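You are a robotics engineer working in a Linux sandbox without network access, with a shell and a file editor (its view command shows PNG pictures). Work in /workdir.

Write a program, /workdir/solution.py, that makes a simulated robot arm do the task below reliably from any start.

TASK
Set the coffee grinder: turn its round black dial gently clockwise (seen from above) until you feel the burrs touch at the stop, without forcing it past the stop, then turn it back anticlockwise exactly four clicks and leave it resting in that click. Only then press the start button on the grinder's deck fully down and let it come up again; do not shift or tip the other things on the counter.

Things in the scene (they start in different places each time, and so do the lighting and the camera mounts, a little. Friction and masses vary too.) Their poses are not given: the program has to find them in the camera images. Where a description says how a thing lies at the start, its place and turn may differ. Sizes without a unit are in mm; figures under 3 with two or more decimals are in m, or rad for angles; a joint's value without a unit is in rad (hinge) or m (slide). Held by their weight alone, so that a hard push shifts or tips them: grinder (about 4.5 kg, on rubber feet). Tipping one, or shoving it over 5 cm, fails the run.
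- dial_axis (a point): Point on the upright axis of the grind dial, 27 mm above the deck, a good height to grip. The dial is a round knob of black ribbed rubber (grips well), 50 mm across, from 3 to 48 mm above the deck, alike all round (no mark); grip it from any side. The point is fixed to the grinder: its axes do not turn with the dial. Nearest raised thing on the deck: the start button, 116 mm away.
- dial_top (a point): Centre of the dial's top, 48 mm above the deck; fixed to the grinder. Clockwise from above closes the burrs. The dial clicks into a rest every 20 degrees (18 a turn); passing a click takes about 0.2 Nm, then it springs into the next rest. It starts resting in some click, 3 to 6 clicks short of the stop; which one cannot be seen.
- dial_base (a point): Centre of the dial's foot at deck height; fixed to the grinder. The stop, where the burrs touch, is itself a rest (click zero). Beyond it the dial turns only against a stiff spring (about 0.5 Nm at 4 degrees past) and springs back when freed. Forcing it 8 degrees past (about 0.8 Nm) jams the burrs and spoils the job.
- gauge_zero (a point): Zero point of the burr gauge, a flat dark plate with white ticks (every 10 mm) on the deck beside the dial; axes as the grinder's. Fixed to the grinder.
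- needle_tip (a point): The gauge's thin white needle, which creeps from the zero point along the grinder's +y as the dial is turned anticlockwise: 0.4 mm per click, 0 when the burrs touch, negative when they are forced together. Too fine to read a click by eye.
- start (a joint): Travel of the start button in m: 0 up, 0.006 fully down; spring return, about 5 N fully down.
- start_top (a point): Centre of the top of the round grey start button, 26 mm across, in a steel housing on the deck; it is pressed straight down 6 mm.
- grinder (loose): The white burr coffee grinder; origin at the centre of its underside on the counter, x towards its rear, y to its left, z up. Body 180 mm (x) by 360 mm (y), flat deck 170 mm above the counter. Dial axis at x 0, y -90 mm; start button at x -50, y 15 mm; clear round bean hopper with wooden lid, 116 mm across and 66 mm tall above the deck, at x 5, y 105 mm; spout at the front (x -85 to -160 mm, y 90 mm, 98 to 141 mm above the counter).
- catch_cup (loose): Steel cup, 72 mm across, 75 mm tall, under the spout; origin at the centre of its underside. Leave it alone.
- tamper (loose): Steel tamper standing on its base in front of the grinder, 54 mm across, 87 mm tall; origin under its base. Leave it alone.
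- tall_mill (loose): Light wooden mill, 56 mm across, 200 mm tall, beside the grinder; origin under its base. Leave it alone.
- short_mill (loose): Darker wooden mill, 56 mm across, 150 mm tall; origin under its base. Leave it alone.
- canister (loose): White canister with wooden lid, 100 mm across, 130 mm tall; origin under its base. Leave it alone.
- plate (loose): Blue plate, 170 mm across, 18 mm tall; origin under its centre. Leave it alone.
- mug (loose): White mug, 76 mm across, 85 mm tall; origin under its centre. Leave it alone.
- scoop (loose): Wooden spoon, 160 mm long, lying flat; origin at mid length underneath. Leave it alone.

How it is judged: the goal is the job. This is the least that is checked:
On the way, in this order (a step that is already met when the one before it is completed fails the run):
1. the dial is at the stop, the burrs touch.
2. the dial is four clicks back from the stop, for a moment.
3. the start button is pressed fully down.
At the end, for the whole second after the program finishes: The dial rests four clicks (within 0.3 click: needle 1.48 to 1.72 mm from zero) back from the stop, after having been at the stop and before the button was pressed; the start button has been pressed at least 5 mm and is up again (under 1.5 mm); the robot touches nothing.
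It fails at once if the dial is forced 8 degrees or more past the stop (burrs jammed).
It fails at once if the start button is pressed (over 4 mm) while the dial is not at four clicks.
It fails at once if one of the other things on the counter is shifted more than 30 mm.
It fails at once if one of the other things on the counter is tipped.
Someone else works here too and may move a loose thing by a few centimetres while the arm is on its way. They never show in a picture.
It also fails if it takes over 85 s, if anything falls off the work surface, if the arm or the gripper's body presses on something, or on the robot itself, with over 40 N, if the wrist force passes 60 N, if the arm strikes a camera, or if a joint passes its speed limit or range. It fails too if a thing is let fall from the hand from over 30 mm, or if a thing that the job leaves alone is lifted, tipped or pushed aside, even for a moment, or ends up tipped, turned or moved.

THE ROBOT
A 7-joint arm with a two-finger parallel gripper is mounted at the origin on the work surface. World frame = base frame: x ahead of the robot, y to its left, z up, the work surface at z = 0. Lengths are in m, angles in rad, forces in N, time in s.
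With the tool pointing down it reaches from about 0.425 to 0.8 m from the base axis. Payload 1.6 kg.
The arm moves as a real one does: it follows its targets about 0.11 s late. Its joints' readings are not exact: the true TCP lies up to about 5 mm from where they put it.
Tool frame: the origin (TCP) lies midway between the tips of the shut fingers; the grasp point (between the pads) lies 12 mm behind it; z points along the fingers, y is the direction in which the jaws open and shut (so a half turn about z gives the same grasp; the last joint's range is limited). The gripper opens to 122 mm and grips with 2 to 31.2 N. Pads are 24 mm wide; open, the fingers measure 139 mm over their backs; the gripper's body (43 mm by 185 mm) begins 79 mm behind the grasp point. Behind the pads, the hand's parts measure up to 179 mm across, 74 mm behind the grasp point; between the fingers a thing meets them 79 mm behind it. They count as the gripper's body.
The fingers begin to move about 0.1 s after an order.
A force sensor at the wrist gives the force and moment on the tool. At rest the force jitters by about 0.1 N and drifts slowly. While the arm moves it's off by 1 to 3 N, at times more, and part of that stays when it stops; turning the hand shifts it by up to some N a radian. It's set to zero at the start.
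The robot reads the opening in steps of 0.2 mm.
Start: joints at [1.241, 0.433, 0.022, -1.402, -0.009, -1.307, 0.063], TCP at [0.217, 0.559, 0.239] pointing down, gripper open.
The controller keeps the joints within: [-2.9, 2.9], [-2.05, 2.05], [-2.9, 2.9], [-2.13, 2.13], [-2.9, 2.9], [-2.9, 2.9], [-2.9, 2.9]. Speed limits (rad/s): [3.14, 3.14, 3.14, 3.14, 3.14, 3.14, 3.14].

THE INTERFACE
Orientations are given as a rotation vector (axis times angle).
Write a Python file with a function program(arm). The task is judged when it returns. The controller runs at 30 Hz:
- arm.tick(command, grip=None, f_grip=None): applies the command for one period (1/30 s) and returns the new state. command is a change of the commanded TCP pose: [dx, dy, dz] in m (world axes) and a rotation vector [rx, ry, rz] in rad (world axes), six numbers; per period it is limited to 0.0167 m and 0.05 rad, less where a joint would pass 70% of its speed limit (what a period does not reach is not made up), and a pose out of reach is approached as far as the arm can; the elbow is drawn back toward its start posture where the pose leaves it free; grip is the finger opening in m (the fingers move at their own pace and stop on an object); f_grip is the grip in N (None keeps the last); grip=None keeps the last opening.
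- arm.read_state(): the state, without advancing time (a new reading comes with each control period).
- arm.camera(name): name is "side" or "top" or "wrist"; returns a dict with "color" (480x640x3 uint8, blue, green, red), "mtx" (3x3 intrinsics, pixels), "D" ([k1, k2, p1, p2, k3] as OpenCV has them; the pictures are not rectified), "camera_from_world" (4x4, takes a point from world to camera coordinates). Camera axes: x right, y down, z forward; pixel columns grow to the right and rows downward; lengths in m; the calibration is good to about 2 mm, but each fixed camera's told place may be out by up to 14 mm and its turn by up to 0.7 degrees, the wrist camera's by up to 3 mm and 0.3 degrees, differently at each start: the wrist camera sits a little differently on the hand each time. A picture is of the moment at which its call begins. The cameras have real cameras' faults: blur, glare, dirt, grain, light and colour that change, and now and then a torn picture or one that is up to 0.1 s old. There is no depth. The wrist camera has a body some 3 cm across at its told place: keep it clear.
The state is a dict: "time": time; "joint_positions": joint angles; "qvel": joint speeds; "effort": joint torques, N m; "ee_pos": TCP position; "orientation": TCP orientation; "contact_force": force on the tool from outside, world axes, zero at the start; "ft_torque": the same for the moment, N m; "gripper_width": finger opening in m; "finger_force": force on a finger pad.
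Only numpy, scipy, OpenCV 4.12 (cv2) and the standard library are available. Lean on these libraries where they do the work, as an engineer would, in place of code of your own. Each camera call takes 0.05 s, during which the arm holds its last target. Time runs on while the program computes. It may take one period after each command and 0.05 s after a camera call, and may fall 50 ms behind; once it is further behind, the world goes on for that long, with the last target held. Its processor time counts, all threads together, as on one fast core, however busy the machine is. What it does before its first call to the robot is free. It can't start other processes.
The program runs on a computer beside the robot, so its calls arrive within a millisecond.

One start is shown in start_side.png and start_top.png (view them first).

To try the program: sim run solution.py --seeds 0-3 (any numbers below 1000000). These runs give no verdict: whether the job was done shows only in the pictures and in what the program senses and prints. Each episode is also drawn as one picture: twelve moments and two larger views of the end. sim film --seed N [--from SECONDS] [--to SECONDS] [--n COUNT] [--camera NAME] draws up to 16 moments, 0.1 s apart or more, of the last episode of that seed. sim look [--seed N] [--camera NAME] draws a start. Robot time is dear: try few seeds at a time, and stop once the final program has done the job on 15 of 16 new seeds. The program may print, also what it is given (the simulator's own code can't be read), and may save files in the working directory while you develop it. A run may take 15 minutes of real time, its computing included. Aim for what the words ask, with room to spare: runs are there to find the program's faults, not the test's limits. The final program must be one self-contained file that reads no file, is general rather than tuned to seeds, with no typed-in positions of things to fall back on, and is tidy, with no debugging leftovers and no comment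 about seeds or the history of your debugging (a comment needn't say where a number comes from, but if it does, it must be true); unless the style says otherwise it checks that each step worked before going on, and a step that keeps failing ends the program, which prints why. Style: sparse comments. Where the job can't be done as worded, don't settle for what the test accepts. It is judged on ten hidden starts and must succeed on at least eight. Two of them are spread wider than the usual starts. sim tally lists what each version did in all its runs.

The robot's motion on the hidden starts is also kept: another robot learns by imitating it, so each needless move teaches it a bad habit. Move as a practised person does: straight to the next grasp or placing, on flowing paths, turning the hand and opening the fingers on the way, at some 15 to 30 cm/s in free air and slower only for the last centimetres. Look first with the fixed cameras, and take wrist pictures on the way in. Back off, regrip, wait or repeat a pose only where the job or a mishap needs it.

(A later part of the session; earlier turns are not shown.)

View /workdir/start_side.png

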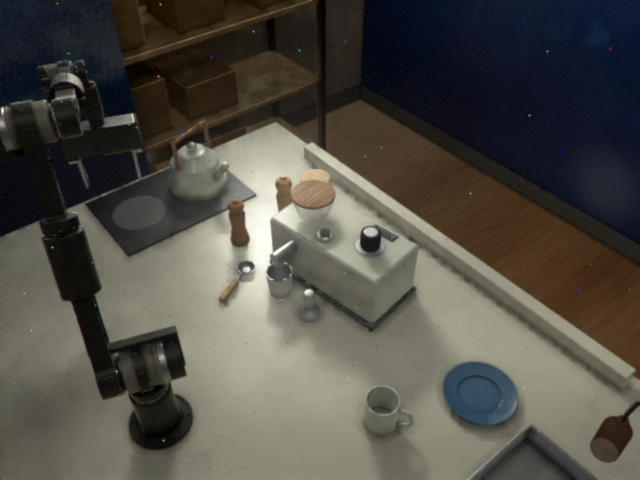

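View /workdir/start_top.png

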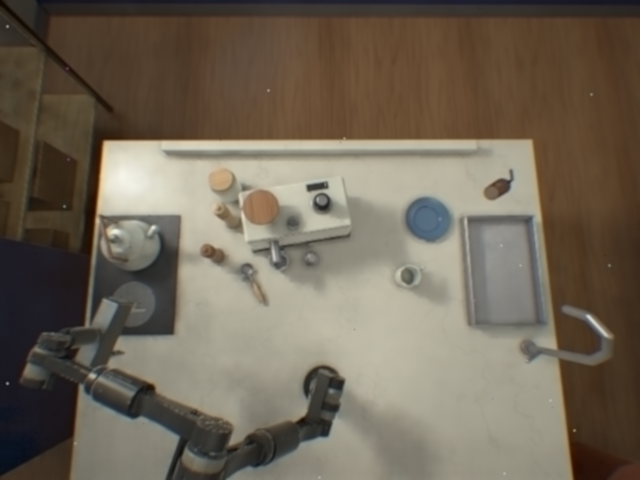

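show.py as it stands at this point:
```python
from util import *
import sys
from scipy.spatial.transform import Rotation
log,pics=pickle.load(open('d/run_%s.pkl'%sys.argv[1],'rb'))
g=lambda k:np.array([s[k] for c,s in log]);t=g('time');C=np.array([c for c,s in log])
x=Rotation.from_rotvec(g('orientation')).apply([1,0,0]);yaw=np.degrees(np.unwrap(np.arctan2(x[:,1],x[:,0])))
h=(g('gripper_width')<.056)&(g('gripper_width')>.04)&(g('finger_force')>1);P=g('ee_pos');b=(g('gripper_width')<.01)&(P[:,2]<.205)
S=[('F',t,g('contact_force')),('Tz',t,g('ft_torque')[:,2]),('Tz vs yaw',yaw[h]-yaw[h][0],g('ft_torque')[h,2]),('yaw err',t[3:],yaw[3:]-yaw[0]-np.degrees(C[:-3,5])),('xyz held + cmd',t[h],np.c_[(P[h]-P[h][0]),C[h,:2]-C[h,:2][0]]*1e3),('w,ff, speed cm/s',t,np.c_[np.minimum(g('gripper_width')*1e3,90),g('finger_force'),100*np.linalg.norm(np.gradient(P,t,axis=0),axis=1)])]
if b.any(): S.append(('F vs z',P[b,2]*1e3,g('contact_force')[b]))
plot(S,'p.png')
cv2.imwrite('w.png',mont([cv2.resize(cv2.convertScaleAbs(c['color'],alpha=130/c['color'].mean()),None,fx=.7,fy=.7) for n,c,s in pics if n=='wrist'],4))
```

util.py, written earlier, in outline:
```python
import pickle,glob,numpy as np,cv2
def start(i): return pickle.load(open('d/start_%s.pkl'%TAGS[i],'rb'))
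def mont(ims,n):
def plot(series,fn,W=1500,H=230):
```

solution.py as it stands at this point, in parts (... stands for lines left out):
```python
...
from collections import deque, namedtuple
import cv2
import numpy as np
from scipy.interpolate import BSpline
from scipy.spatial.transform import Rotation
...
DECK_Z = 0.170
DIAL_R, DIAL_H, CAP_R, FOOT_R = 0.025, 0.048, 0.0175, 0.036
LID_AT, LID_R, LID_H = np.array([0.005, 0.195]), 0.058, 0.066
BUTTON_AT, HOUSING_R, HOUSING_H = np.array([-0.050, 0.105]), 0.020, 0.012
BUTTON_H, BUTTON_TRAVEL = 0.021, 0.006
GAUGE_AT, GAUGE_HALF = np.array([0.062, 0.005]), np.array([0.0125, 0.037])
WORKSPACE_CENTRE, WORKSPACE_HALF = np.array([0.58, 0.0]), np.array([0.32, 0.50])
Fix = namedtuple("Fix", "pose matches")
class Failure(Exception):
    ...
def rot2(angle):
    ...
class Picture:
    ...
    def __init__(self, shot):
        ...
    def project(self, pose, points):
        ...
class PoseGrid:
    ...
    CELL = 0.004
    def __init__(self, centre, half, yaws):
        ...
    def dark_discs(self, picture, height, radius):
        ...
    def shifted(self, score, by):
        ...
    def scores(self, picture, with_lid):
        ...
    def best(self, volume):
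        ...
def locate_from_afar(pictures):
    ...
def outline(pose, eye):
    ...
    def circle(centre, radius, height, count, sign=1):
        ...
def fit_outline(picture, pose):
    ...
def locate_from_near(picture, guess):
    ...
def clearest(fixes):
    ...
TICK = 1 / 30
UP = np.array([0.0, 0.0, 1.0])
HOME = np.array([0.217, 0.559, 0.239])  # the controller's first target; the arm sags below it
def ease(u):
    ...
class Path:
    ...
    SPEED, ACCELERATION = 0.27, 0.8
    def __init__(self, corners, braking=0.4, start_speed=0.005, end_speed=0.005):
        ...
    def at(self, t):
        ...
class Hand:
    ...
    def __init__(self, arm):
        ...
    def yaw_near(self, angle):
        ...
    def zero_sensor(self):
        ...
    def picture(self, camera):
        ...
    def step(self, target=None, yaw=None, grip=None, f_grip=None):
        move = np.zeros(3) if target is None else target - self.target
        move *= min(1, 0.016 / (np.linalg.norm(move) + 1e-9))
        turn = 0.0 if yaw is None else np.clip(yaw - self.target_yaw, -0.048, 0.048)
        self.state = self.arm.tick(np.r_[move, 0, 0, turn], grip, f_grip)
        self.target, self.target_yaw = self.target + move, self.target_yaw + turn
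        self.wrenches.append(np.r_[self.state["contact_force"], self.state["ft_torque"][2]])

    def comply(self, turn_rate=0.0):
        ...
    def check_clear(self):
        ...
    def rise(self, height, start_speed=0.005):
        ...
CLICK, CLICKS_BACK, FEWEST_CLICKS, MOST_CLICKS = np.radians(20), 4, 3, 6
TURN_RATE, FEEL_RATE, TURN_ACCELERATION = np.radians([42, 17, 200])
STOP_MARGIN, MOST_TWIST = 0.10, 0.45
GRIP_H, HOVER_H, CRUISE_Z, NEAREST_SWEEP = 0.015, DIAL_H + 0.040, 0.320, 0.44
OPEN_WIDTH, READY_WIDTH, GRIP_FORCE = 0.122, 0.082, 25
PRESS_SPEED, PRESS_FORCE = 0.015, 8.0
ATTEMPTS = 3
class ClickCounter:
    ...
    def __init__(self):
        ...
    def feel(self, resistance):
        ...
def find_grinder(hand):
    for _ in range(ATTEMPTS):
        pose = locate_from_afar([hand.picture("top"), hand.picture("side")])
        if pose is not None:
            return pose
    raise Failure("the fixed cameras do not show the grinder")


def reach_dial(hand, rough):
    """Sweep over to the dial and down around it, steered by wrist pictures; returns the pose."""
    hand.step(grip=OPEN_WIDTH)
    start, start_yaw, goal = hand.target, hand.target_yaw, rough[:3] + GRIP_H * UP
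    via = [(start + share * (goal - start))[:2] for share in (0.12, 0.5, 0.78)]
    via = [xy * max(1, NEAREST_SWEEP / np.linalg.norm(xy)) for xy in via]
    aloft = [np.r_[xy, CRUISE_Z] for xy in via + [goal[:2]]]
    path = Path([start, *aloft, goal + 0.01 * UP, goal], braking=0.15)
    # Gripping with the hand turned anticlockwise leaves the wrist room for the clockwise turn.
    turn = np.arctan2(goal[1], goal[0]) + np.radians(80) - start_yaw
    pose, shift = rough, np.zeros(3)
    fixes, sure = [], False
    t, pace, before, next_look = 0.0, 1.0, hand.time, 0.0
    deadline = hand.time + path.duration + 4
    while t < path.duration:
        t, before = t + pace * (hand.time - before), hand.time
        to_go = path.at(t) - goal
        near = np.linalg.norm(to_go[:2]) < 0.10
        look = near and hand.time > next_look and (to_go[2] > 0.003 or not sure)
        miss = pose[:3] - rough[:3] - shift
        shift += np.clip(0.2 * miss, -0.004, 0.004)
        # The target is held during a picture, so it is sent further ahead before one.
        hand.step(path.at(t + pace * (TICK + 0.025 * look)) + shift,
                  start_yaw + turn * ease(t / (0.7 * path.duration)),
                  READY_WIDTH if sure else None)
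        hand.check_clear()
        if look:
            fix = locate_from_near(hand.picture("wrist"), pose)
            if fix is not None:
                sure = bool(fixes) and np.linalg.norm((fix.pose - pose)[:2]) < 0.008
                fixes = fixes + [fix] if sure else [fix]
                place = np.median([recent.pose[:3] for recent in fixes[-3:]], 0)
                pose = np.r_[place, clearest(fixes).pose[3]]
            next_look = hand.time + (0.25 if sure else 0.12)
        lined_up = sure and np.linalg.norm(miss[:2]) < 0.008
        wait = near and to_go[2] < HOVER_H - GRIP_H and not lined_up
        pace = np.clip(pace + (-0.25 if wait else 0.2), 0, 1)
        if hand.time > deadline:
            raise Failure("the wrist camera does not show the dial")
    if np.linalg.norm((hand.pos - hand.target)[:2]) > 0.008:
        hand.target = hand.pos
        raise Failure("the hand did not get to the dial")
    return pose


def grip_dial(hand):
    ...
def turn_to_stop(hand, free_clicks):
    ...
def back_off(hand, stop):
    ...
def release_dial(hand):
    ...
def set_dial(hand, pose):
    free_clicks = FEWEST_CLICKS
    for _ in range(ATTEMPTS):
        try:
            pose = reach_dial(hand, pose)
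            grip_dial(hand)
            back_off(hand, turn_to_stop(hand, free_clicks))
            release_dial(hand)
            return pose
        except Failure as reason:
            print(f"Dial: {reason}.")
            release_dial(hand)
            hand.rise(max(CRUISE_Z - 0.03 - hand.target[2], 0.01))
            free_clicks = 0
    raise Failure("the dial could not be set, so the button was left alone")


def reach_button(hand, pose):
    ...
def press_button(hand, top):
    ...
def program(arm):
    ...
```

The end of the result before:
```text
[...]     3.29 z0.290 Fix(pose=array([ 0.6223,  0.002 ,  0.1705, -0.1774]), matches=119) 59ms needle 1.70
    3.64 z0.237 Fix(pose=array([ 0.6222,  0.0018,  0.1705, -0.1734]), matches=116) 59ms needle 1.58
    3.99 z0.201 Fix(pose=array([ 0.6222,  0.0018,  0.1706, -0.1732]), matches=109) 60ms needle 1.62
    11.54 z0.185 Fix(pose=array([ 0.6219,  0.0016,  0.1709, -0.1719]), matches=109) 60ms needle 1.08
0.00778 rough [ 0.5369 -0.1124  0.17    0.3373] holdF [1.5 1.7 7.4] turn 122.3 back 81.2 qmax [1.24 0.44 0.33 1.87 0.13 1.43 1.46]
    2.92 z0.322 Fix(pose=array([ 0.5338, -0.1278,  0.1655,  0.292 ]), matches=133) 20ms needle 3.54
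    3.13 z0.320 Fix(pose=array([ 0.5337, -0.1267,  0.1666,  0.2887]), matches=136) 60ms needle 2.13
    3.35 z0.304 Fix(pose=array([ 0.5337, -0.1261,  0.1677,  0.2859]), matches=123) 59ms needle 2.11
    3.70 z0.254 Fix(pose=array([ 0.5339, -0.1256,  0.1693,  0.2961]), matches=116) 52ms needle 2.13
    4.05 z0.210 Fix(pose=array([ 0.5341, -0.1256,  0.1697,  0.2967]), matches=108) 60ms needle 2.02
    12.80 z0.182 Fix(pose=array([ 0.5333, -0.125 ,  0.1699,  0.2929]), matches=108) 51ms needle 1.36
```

```bash
cd /workdir; cat > inj.py <<'E'

_fg=find_grinder
def find_grinder(h):
    return _fg(h)+OFF
_bo=back_off; _n=[0]
def back_off(h,s):
    _n[0]+=1
    if FAIL and _n[0]==1: raise Failure("injected")
    _bo(h,s)
E
(cat solution.py inj.py; echo "OFF=np.array([-.045,.03,0,.15]);FAIL=0"; cat wrap.py) > dev.py; sim run dev.py --seeds 2 
(cat solution.py inj.py; echo "OFF=np.array([.03,-.045,0,-.15]);FAIL=1"; cat wrap.py) > dev.py; sim run dev.py --seeds 6; python3 ana.py 0.00324 -0.00220; python3 show.py 0.00324
```

View /workdir/p.png

```text
seed 2: ran (15.92 s, 0.18 s of it while the program computed)
  peaks (forces smoothed over 0.04 s; joint_speed as a share of its limit): {'wrist_N': 12.92, 'joint_speed': 0.47}
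  printed:
    Stop felt after 5 clicks of 0.23 Nm.
    Turned back 4 clicks; the stop bore at most 0.43 Nm.
    Button stroke 5.8 mm.
    Done.
    tag 0.00324 end 14.6167
seed 2 drawn, picture: /workdir/pics/film_24_2.png
1 run
seed 6: ran (19.26 s, 0.17 s of it while the program computed)
  peaks (forces smoothed over 0.04 s; joint_speed as a share of its limit): {'wrist_N': 13.01, 'joint_speed': 0.85}
  printed:
    Stop felt after 4 clicks of 0.29 Nm.
    Dial: injected.
    Stop felt after 0 clicks of 0.00 Nm.
    Turned back 4 clicks; the stop bore at most 0.48 Nm.
    Button stroke 5.9 mm.
    Done.
    tag -0.00220 end 17.9583
seed 6 drawn, picture: /workdir/pics/film_25_6.png
1 run
0.00324 rough [0.5146 0.0679 0.17   0.1047] holdF [1.4 2.7 5. ] turn 102.6 back 81.5 qmax [1.24 0.44 0.26 1.85 0.1  1.43 1.5 ]
    2.18 z0.324 Fix(pose=array([0.4979, 0.052 , 0.1661, 0.0842]), matches=119) 18ms needle 2.51
    2.40 z0.323 Fix(pose=array([0.4971, 0.0543, 0.1684, 0.0835]), matches=138) 49ms needle 1.68
    2.75 z0.293 Fix(pose=array([0.498 , 0.0539, 0.1674, 0.0817]), matches=121) 49ms needle 1.66
    3.10 z0.242 Fix(pose=array([0.4979, 0.0546, 0.1686, 0.0847]), matches=124) 50ms needle 1.55
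    3.45 z0.202 Fix(pose=array([0.4978, 0.0547, 0.1691, 0.0854]), matches=117) 49ms needle 2.70
    10.90 z0.182 Fix(pose=array([0.4969, 0.0549, 0.1691, 0.0824]), matches=117) 49ms needle 1.12
-0.00220 rough [0.5885 0.0072 0.17   0.3087] holdF [3.7 1.9 8.1] turn 83.1 back 165.3 qmax [1.24 0.47 0.24 1.75 0.11 1.47 2.65]
    2.88 z0.325 Fix(pose=array([ 0.5791, -0.0027,  0.169 ,  0.2527]), matches=123) 18ms needle 1.42
    3.09 z0.323 Fix(pose=array([ 0.5792, -0.0028,  0.1691,  0.255 ]), matches=122) 50ms needle 1.32
    3.44 z0.286 Fix(pose=array([ 0.5793, -0.0025,  0.17  ,  0.2656]), matches=117) 58ms needle 1.32
    3.79 z0.235 Fix(pose=array([ 0.5794, -0.0019,  0.1714,  0.2648]), matches=116) 48ms needle 1.27
    4.14 z0.201 Fix(pose=array([ 0.5794, -0.0017,  0.1716,  0.2632]), matches=113) 57ms needle 1.26
    9.26 z0.288 Fix(pose=array([ 0.5786, -0.0018,  0.1713,  0.2631]), matches=94) 49ms needle -0.01
    9.47 z0.299 Fix(pose=array([ 0.5785, -0.0017,  0.1711,  0.262 ]), matches=96) 49ms needle -0.32
    9.82 z0.284 Fix(pose=array([ 0.5787, -0.0017,  0.1719,  0.2555]), matches=104) 49ms needle -0.10
    10.18 z0.238 Fix(pose=array([ 0.5792, -0.0018,  0.172 ,  0.2636]), matches=108) 48ms needle -0.15
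    10.53 z0.208 Fix(pose=array([ 0.5793, -0.0016,  0.1718,  0.2645]), matches=111) 48ms needle -0.21
    13.97 z0.188 Fix(pose=array([ 0.5797, -0.0007,  0.1712,  0.2632]), matches=78) 49ms needle 2.15
```

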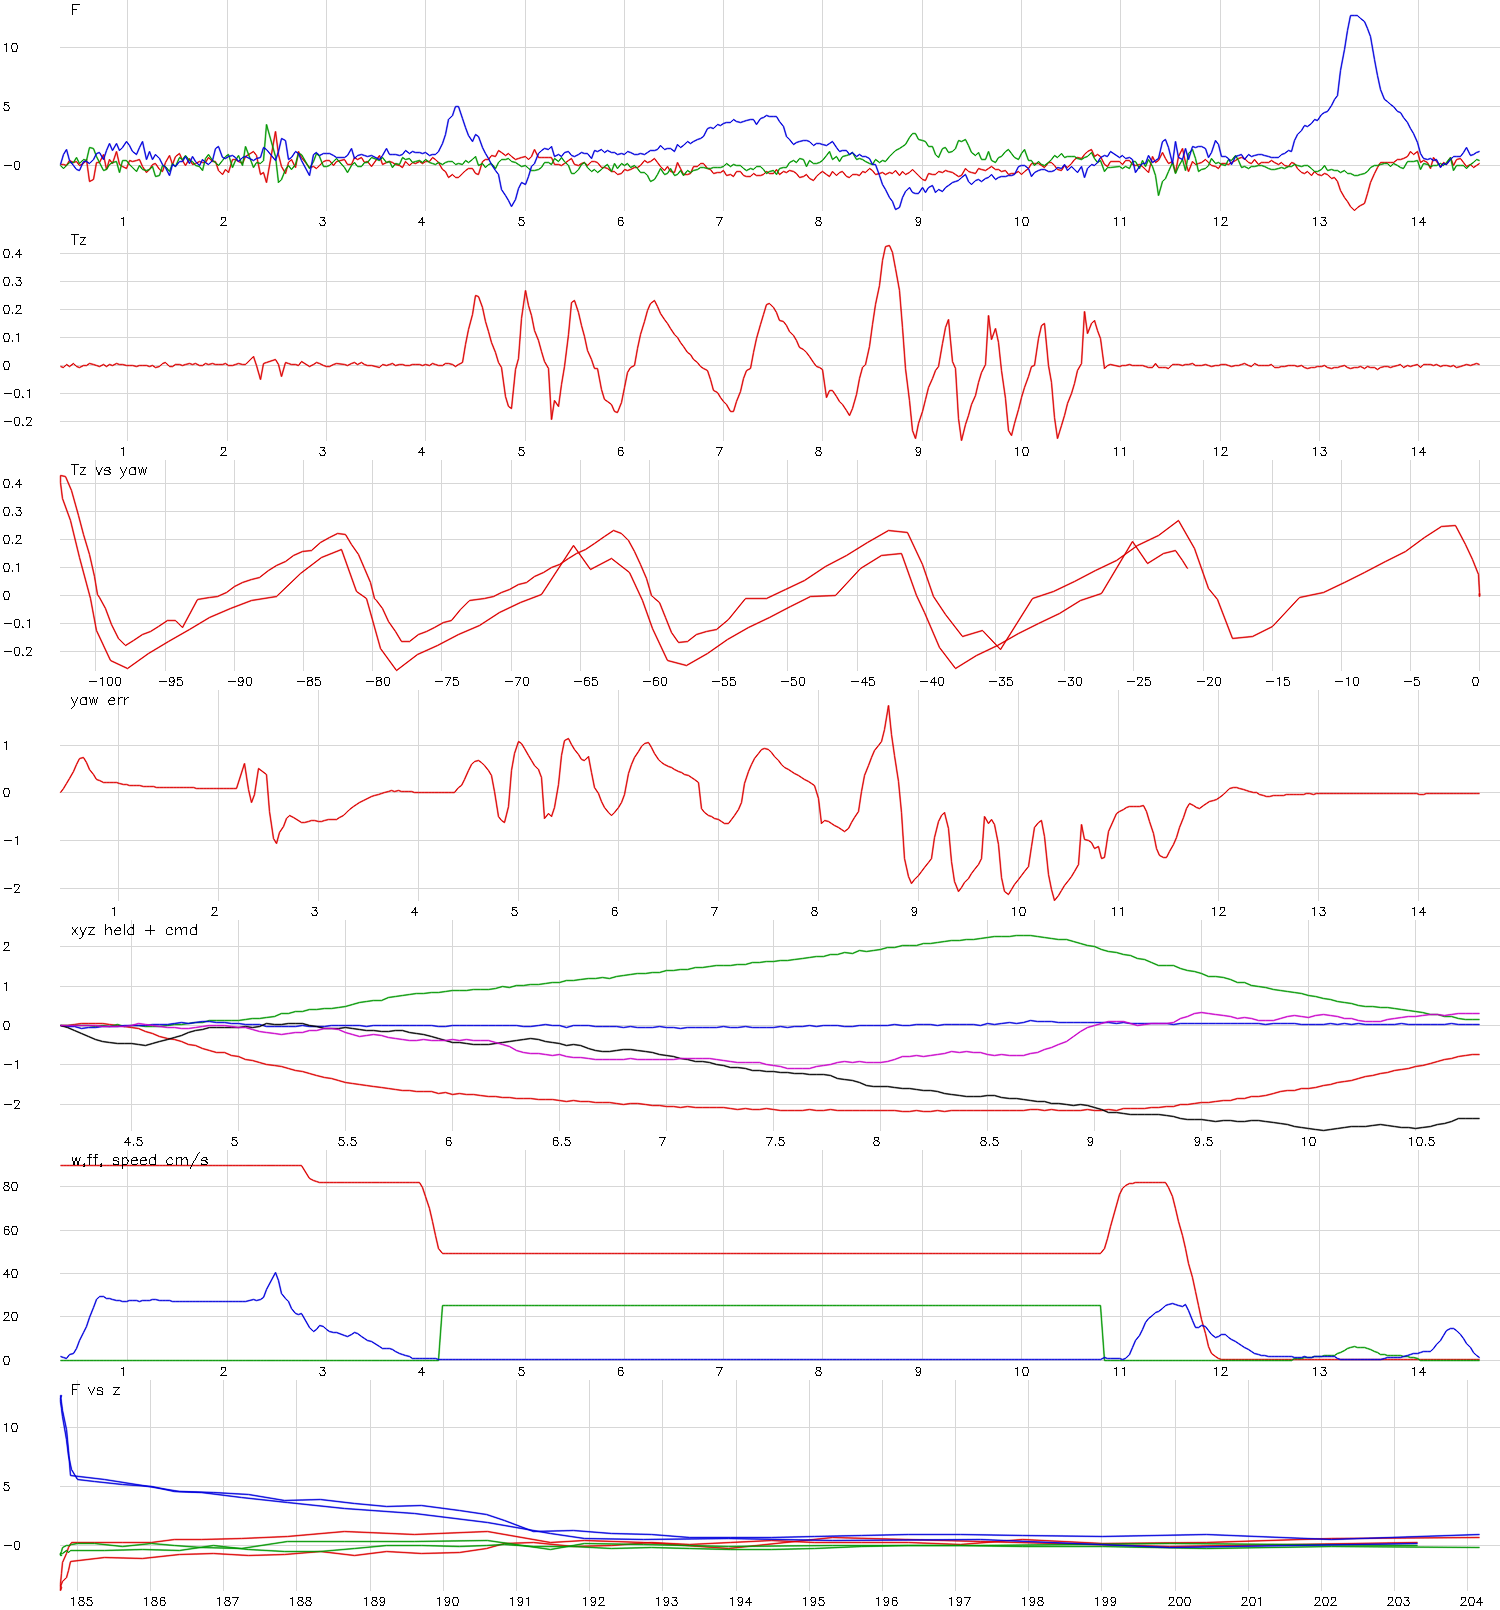

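```bash
cd /workdir; python3 - <<'E'
from util import *
log,_=pickle.load(open('d/run_-0.00220.pkl','rb'))
v=np.abs([s['qvel'] for c,s in log]);print(v.max(0),[round(log[i][1]['time'],1) for i in v.argmax(0)])
s=open('solution.py').read()
def rep(a,b):
    global s
    assert s.count(a)==1,a
    s=s.replace(a,b)
rep('-0.048, 0.048','-0.03, 0.03')
rep('-0.004, 0.004)','-0.0025, 0.0025)')
rep('def reach_dial(hand, rough):','def reach_dial(hand, rough, wind_up):')
rep("    # Gripping with the hand turned anticlockwise leaves the wrist room for the clockwise turn.\n","    # Winding the hand up anticlockwise leaves the wrist room for the clockwise turn.\n")
rep('np.radians(80) - start_yaw','wind_up - start_yaw')
rep('    free_clicks = FEWEST_CLICKS\n','    free_clicks, wind_up = FEWEST_CLICKS, 4 * CLICK\n')
rep('reach_dial(hand, pose)','reach_dial(hand, pose, wind_up)')
rep('free_clicks = 0','free_clicks, wind_up = 0, 2 * CLICK  # the stop may now be close')
open('solution.py','w').write(s)
E
sed -n 1,32p solution.py; sed -n '/the job$/,/^def grip_dial/p' solution.py; sim run solution.py --seeds 100-107
```

```text
[0.5189 0.34   0.2499 0.4117 0.1099 0.5155 1.4651] [2.6, 14.5, 9.7, 9.7, 14.5, 8.8, 12.7]
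"""Zero the grinder's dial by feel, back it off four clicks, then press start."""
from collections import deque, namedtuple

import cv2
import numpy as np
from scipy.interpolate import BSpline
from scipy.spatial.transform import Rotation

cv2.setNumThreads(1)

# The grinder's pose is [x, y, z, yaw] of the dial's foot; its parts are placed from there.
DECK_Z = 0.170
DIAL_R, DIAL_H, CAP_R, FOOT_R = 0.025, 0.048, 0.0175, 0.036
LID_AT, LID_R, LID_H = np.array([0.005, 0.195]), 0.058, 0.066
BUTTON_AT, HOUSING_R, HOUSING_H = np.array([-0.050, 0.105]), 0.020, 0.012
BUTTON_H, BUTTON_TRAVEL = 0.021, 0.006
GAUGE_AT, GAUGE_HALF = np.array([0.062, 0.005]), np.array([0.0125, 0.037])
WORKSPACE_CENTRE, WORKSPACE_HALF = np.array([0.58, 0.0]), np.array([0.32, 0.50])

Fix = namedtuple("Fix", "pose matches")


class Failure(Exception):
    pass


def rot2(angle):
    c, s = np.cos(angle), np.sin(angle)
    return np.array([[c, -s], [s, c]])


# ---------------------------------------------------------------- seeing
# ---------------------------------------------------------------- the job

CLICK, CLICKS_BACK, FEWEST_CLICKS, MOST_CLICKS = np.radians(20), 4, 3, 6
TURN_RATE, FEEL_RATE, TURN_ACCELERATION = np.radians([42, 17, 200])
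STOP_MARGIN, MOST_TWIST = 0.10, 0.45
GRIP_H, HOVER_H, CRUISE_Z, NEAREST_SWEEP = 0.015, DIAL_H + 0.040, 0.320, 0.44
OPEN_WIDTH, READY_WIDTH, GRIP_FORCE = 0.122, 0.082, 25
PRESS_SPEED, PRESS_FORCE = 0.015, 8.0
ATTEMPTS = 3


class ClickCounter:
    """A click is resistance followed by the dial pulling on into its next rest."""

    def __init__(self):
        self.peaks, self.peak = [], 0.0

    def feel(self, resistance):
        self.peak = max(self.peak, resistance)
        if self.peak > 0.1 and resistance < -0.02:
            self.peaks.append(self.peak)
            self.peak = 0.0


def find_grinder(hand):
    for _ in range(ATTEMPTS):
        pose = locate_from_afar([hand.picture("top"), hand.picture("side")])
        if pose is not None:
            return pose
    raise Failure("the fixed cameras do not show the grinder")


def reach_dial(hand, rough, wind_up):
    """Sweep over to the dial and down around it, steered by wrist pictures; returns the pose."""
    hand.step(grip=OPEN_WIDTH)
    start, start_yaw, goal = hand.target, hand.target_yaw, rough[:3] + GRIP_H * UP
    via = [(start + share * (goal - start))[:2] for share in (0.12, 0.5, 0.78)]
    via = [xy * max(1, NEAREST_SWEEP / np.linalg.norm(xy)) for xy in via]
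    aloft = [np.r_[xy, CRUISE_Z] for xy in via + [goal[:2]]]
    path = Path([start, *aloft, goal + 0.01 * UP, goal], braking=0.15)
    # Winding the hand up anticlockwise leaves the wrist room for the clockwise turn.
    turn = np.arctan2(goal[1], goal[0]) + wind_up - start_yaw
    pose, shift = rough, np.zeros(3)
    fixes, sure = [], False
    t, pace, before, next_look = 0.0, 1.0, hand.time, 0.0
    deadline = hand.time + path.duration + 4
    while t < path.duration:
        t, before = t + pace * (hand.time - before), hand.time
        to_go = path.at(t) - goal
        near = np.linalg.norm(to_go[:2]) < 0.10
        look = near and hand.time > next_look and (to_go[2] > 0.003 or not sure)
        miss = pose[:3] - rough[:3] - shift
        shift += np.clip(0.2 * miss, -0.0025, 0.0025)
        # The target is held during a picture, so it is sent further ahead before one.
        hand.step(path.at(t + pace * (TICK + 0.025 * look)) + shift,
                  start_yaw + turn * ease(t / (0.7 * path.duration)),
                  READY_WIDTH if sure else None)
        hand.check_clear()
        if look:
            fix = locate_from_near(hand.picture("wrist"), pose)
            if fix is not None:
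                sure = bool(fixes) and np.linalg.norm((fix.pose - pose)[:2]) < 0.008
                fixes = fixes + [fix] if sure else [fix]
                place = np.median([recent.pose[:3] for recent in fixes[-3:]], 0)
                pose = np.r_[place, clearest(fixes).pose[3]]
            next_look = hand.time + (0.25 if sure else 0.12)
        lined_up = sure and np.linalg.norm(miss[:2]) < 0.008
        wait = near and to_go[2] < HOVER_H - GRIP_H and not lined_up
        pace = np.clip(pace + (-0.25 if wait else 0.2), 0, 1)
        if hand.time > deadline:
            raise Failure("the wrist camera does not show the dial")
    if np.linalg.norm((hand.pos - hand.target)[:2]) > 0.008:
        hand.target = hand.pos
        raise Failure("the hand did not get to the dial")
    return pose


def grip_dial(hand):
seed 100: ran (14.16 s, 0.19 s of it while the program computed)
  peaks (forces smoothed over 0.04 s; joint_speed as a share of its limit): {'wrist_N': 11.73, 'joint_speed': 0.46}
  printed:
    Stop felt after 3 clicks of 0.26 Nm.
    Turned back 4 clicks; the stop bore at most 0.43 Nm.
    Button stroke 6.7 mm.
    Done.
seed 101: ran (18.15 s, 0.15 s of it while the program computed)
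  peaks (forces smoothed over 0.04 s; joint_speed as a share of its limit): {'wrist_N': 12.15, 'joint_speed': 0.46}
  printed:
    Stop felt after 6 clicks of 0.25 Nm.
    Turned back 4 clicks; the stop bore at most 0.41 Nm.
    Button stroke 5.7 mm.
    Done.
seed 102: ran (16.6 s, 0.17 s of it while the program computed)
  peaks (forces smoothed over 0.04 s; joint_speed as a share of its limit): {'wrist_N': 12.71, 'joint_speed': 0.46}
  printed:
    Stop felt after 5 clicks of 0.25 Nm.
    Turned back 4 clicks; the stop bore at most 0.42 Nm.
    Button stroke 5.7 mm.
    Done.
seed 103: ran (18.13 s, 0.2 s of it while the program computed)
  peaks (forces smoothed over 0.04 s; joint_speed as a share of its limit): {'wrist_N': 11.7, 'joint_speed': 0.45}
  printed:
    Stop felt after 6 clicks of 0.21 Nm.
    Turned back 4 clicks; the stop bore at most 0.41 Nm.
    Button stroke 6.0 mm.
    Done.
seed 104: ran (15.73 s, 0.13 s of it while the program computed)
  peaks (forces smoothed over 0.04 s; joint_speed as a share of its limit): {'wrist_N': 12.49, 'joint_speed': 0.46}
  printed:
    Stop felt after 4 clicks of 0.25 Nm.
    Turned back 4 clicks; the stop bore at most 0.43 Nm.
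    Button stroke 5.4 mm.
    Done.
seed 105: ran (15.22 s, 0.16 s of it while the program computed)
  peaks (forces smoothed over 0.04 s; joint_speed as a share of its limit): {'wrist_N': 11.92, 'joint_speed': 0.46}
  printed:
    Stop felt after 4 clicks of 0.21 Nm.
    Turned back 4 clicks; the stop bore at most 0.36 Nm.
    Button stroke 6.0 mm.
    Done.
seed 106: ran (16.76 s, 0.21 s of it while the program computed)
  peaks (forces smoothed over 0.04 s; joint_speed as a share of its limit): {'wrist_N': 11.93, 'joint_speed': 0.47}
  printed:
    Stop felt after 5 clicks of 0.28 Nm.
    Turned back 4 clicks; the stop bore at most 0.47 Nm.
    Button stroke 6.8 mm.
    Done.
seed 107: ran (17.65 s, 0.15 s of it while the program computed)
  peaks (forces smoothed over 0.04 s; joint_speed as a share of its limit): {'wrist_N': 10.24, 'joint_speed': 0.46}
  printed:
    Stop felt after 6 clicks of 0.19 Nm.
    Turned back 4 clicks; the stop bore at most 0.38 Nm.
    Button stroke 5.8 mm.
    Done.
seed 100 drawn, picture: /workdir/pics/film_33_100.png
seed 101 drawn, picture: /workdir/pics/film_33_101.png
seed 102 drawn, picture: /workdir/pics/film_33_102.png
seed 103 drawn, picture: /workdir/pics/film_33_103.png
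seed 104 drawn, picture: /workdir/pics/film_33_104.png
seed 105 drawn, picture: /workdir/pics/film_33_105.png
seed 106 drawn, picture: /workdir/pics/film_33_106.png
seed 107 drawn, picture: /workdir/pics/film_33_107.png
8 run
```

```bash
cd /workdir; sim run solution.py --seeds 108-115 | grep -v 'printed\|drawn'; (cat solution.py inj.py; echo "OFF=np.array([.03,-.045,0,-.15]);FAIL=1") > dev.py; sim run dev.py --seeds 6; sim tally; python3 - <<'E'
from util import *
fs=[glob.glob('pics/film_*_%d.png'%s)[0] for s in range(100,116)]
cv2.imwrite('w.png',mont([cv2.resize(cv2.imread(f)[675:],None,fx=.54,fy=.54,interpolation=cv2.INTER_AREA) for f in fs],3))
E
```

View /workdir/w.png

```text
seed 108: ran (18.13 s, 0.2 s of it while the program computed)
  peaks (forces smoothed over 0.04 s; joint_speed as a share of its limit): {'wrist_N': 11.26, 'joint_speed': 0.46}
    Stop felt after 6 clicks of 0.25 Nm.
    Turned back 4 clicks; the stop bore at most 0.47 Nm.
    Button stroke 5.9 mm.
    Done.
seed 109: ran (16.99 s, 0.23 s of it while the program computed)
  peaks (forces smoothed over 0.04 s; joint_speed as a share of its limit): {'wrist_N': 12.85, 'joint_speed': 0.46}
    Stop felt after 5 clicks of 0.22 Nm.
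    Turned back 4 clicks; the stop bore at most 0.40 Nm.
    Button stroke 6.8 mm.
    Done.
seed 110: ran (15.3 s, 0.17 s of it while the program computed)
  peaks (forces smoothed over 0.04 s; joint_speed as a share of its limit): {'wrist_N': 11.73, 'joint_speed': 0.47}
    Stop felt after 4 clicks of 0.23 Nm.
    Turned back 4 clicks; the stop bore at most 0.39 Nm.
    Button stroke 5.8 mm.
    Done.
seed 111: ran (13.87 s, 0.21 s of it while the program computed)
  peaks (forces smoothed over 0.04 s; joint_speed as a share of its limit): {'wrist_N': 13.2, 'joint_speed': 0.47}
    Stop felt after 3 clicks of 0.26 Nm.
    Turned back 4 clicks; the stop bore at most 0.44 Nm.
    Button stroke 5.1 mm.
    Done.
seed 112: ran (14.16 s, 0.19 s of it while the program computed)
  peaks (forces smoothed over 0.04 s; joint_speed as a share of its limit): {'wrist_N': 11.77, 'joint_speed': 0.47}
    Stop felt after 3 clicks of 0.25 Nm.
    Turned back 4 clicks; the stop bore at most 0.44 Nm.
    Button stroke 5.7 mm.
    Done.
seed 113: ran (16.76 s, 0.12 s of it while the program computed)
  peaks (forces smoothed over 0.04 s; joint_speed as a share of its limit): {'wrist_N': 12.18, 'joint_speed': 0.46}
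    Stop felt after 5 clicks of 0.25 Nm.
    Turned back 4 clicks; the stop bore at most 0.42 Nm.
    Button stroke 6.3 mm.
    Done.
seed 114: ran (14.73 s, 0.2 s of it while the program computed)
  peaks (forces smoothed over 0.04 s; joint_speed as a share of its limit): {'wrist_N': 12.83, 'joint_speed': 0.47}
    Stop felt after 3 clicks of 0.26 Nm.
    Turned back 4 clicks; the stop bore at most 0.47 Nm.
    Button stroke 5.4 mm.
    Done.
seed 115: ran (15.61 s, 0.17 s of it while the program computed)
  peaks (forces smoothed over 0.04 s; joint_speed as a share of its limit): {'wrist_N': 12.33, 'joint_speed': 0.46}
    Stop felt after 4 clicks of 0.26 Nm.
    Turned back 4 clicks; the stop bore at most 0.45 Nm.
    Button stroke 5.9 mm.
    Done.
8 run
seed 6: ran (19.18 s, 0.13 s of it while the program computed)
  peaks (forces smoothed over 0.04 s; joint_speed as a share of its limit): {'wrist_N': 13.02, 'joint_speed': 0.85}
  printed:
    Stop felt after 4 clicks of 0.30 Nm.
    Dial: injected.
    Stop felt after 0 clicks of 0.00 Nm.
    Turned back 4 clicks; the stop bore at most 0.47 Nm.
    Button stroke 5.7 mm.
    Done.
seed 6 drawn, picture: /workdir/pics/film_42_6.png
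1 run
version 1, grab.py: 12 runs, on seeds 0-11; peak wrist force 1 N, highest fall 0 mm, largest shift of a thing to be left alone 0 mm
version 2, e1.py: 1 runs, on seeds 3; peak wrist force 3 N, highest fall 0 mm, largest shift of a thing to be left alone 0 mm
version 3, dev.py: 1 runs, on seeds 3; peak wrist force 1 N, highest fall 0 mm, largest shift of a thing to be left alone 0 mm
version 4, dev.py: 1 runs, on seeds 3; peak wrist force 27 N, highest fall 0 mm, largest shift of a thing to be left alone 0 mm
version 5, dev.py: 8 runs, on seeds 1,5,8-9,11-14; peak wrist force 13 N, highest fall 0 mm, largest shift of a thing to be left alone 0 mm
version 6, dev.py: 1 runs, on seeds 2; peak wrist force 13 N, highest fall 0 mm, largest shift of a thing to be left alone 0 mm
version 7, dev.py: 1 runs, on seeds 6; peak wrist force 13 N, highest fall 0 mm, largest shift of a thing to be left alone 0 mm
version 8, solution.py as it stands: 16 runs, on seeds 100-115; peak wrist force 13 N, highest fall 0 mm, largest shift of a thing to be left alone 0 mm
version 9, dev.py: 1 runs, on seeds 6; peak wrist force 13 N, highest fall 0 mm, largest shift of a thing to be left alone 0 mm
```

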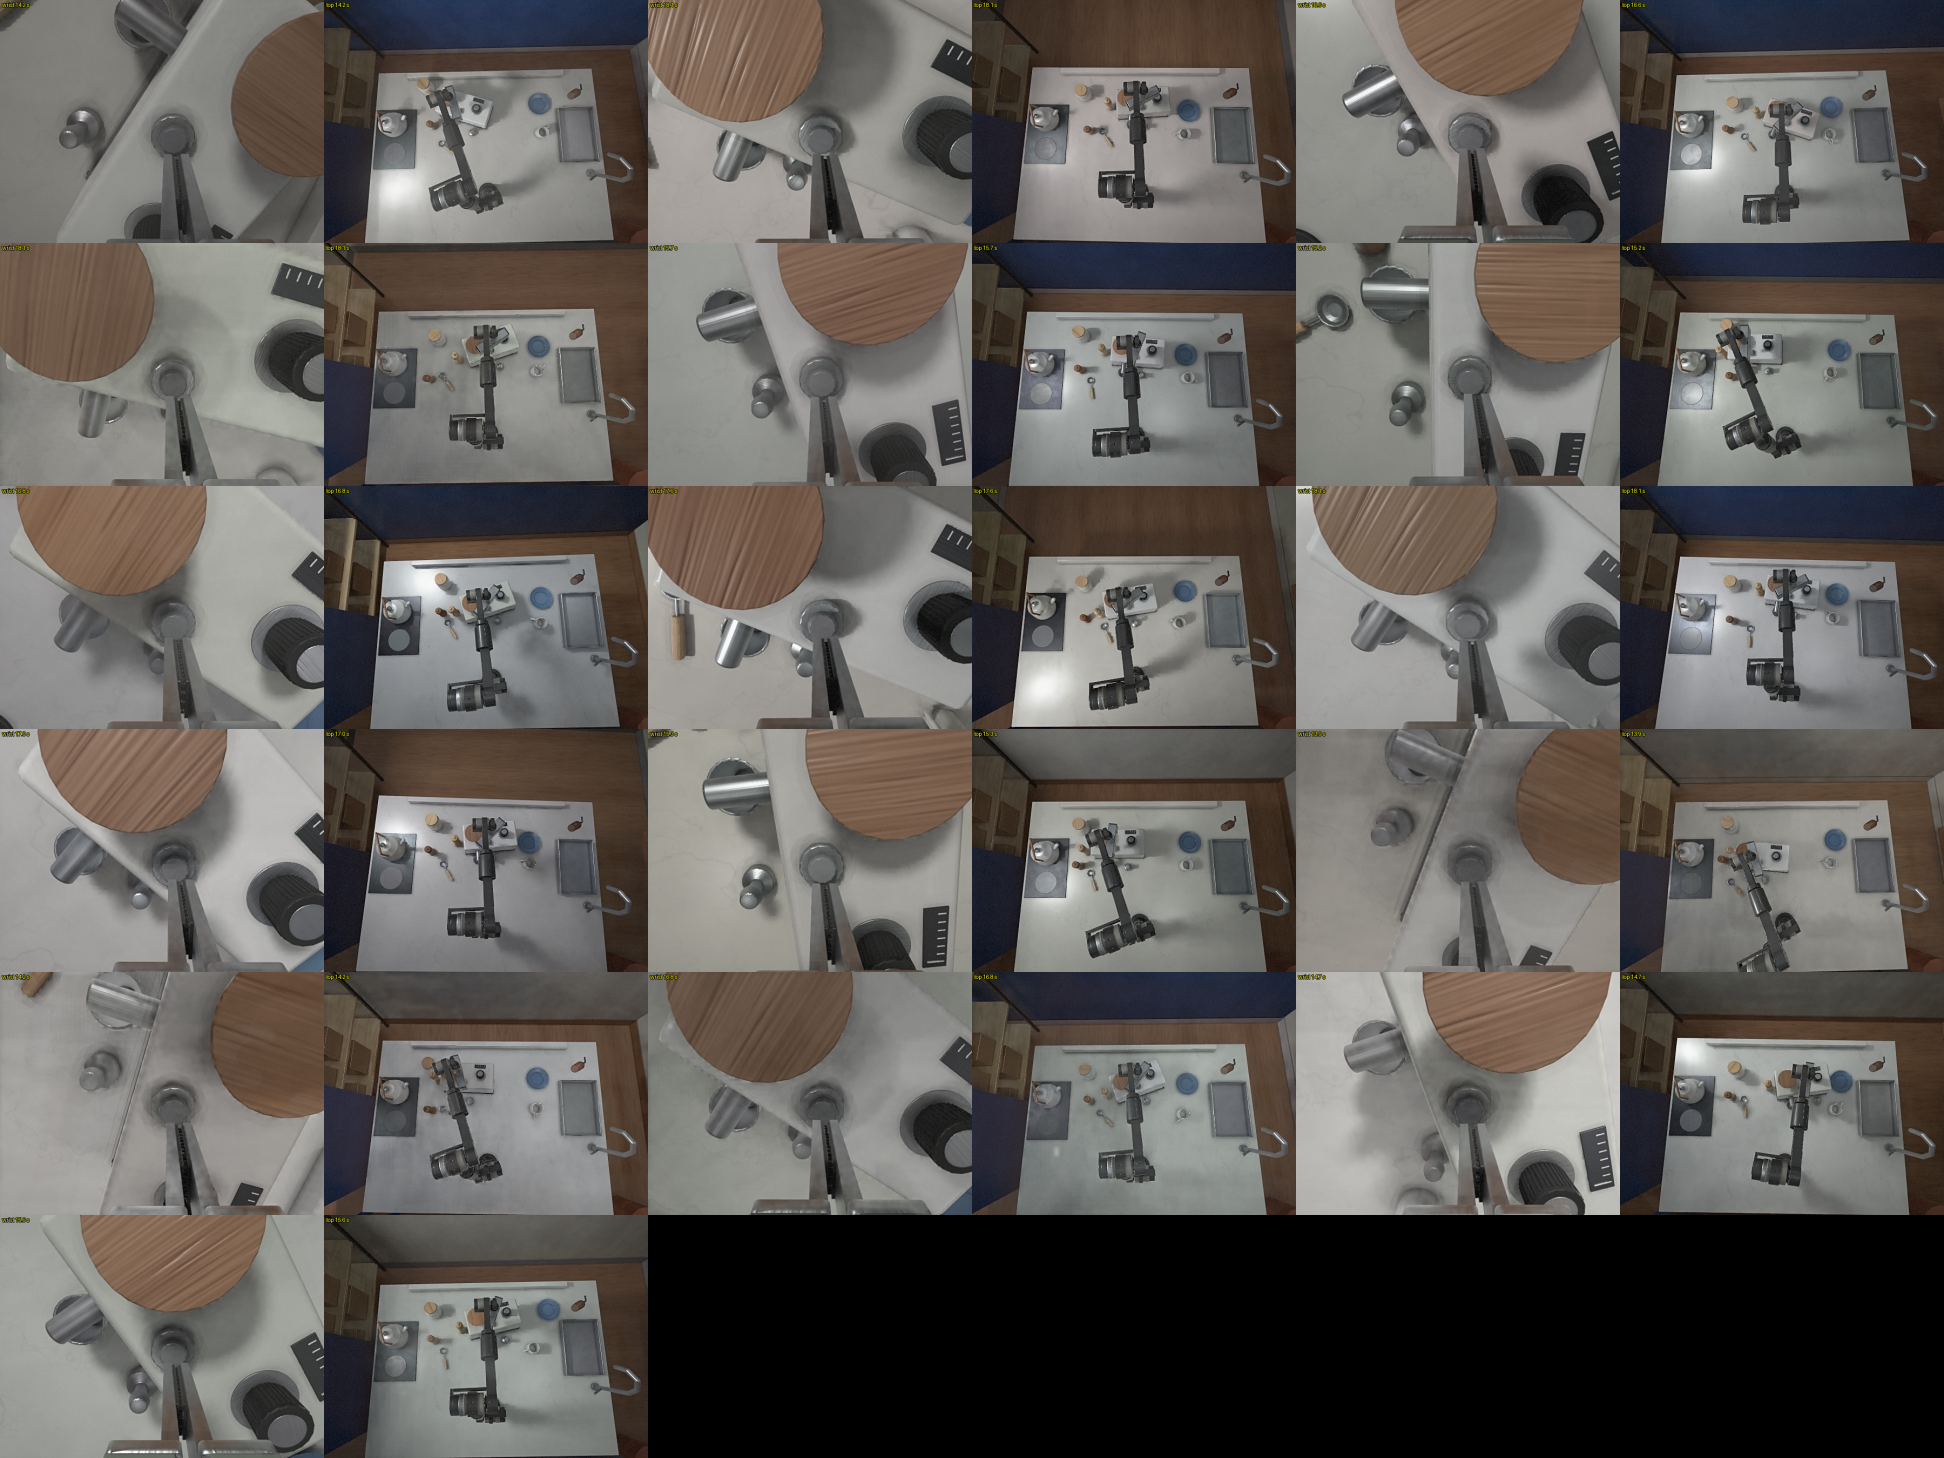

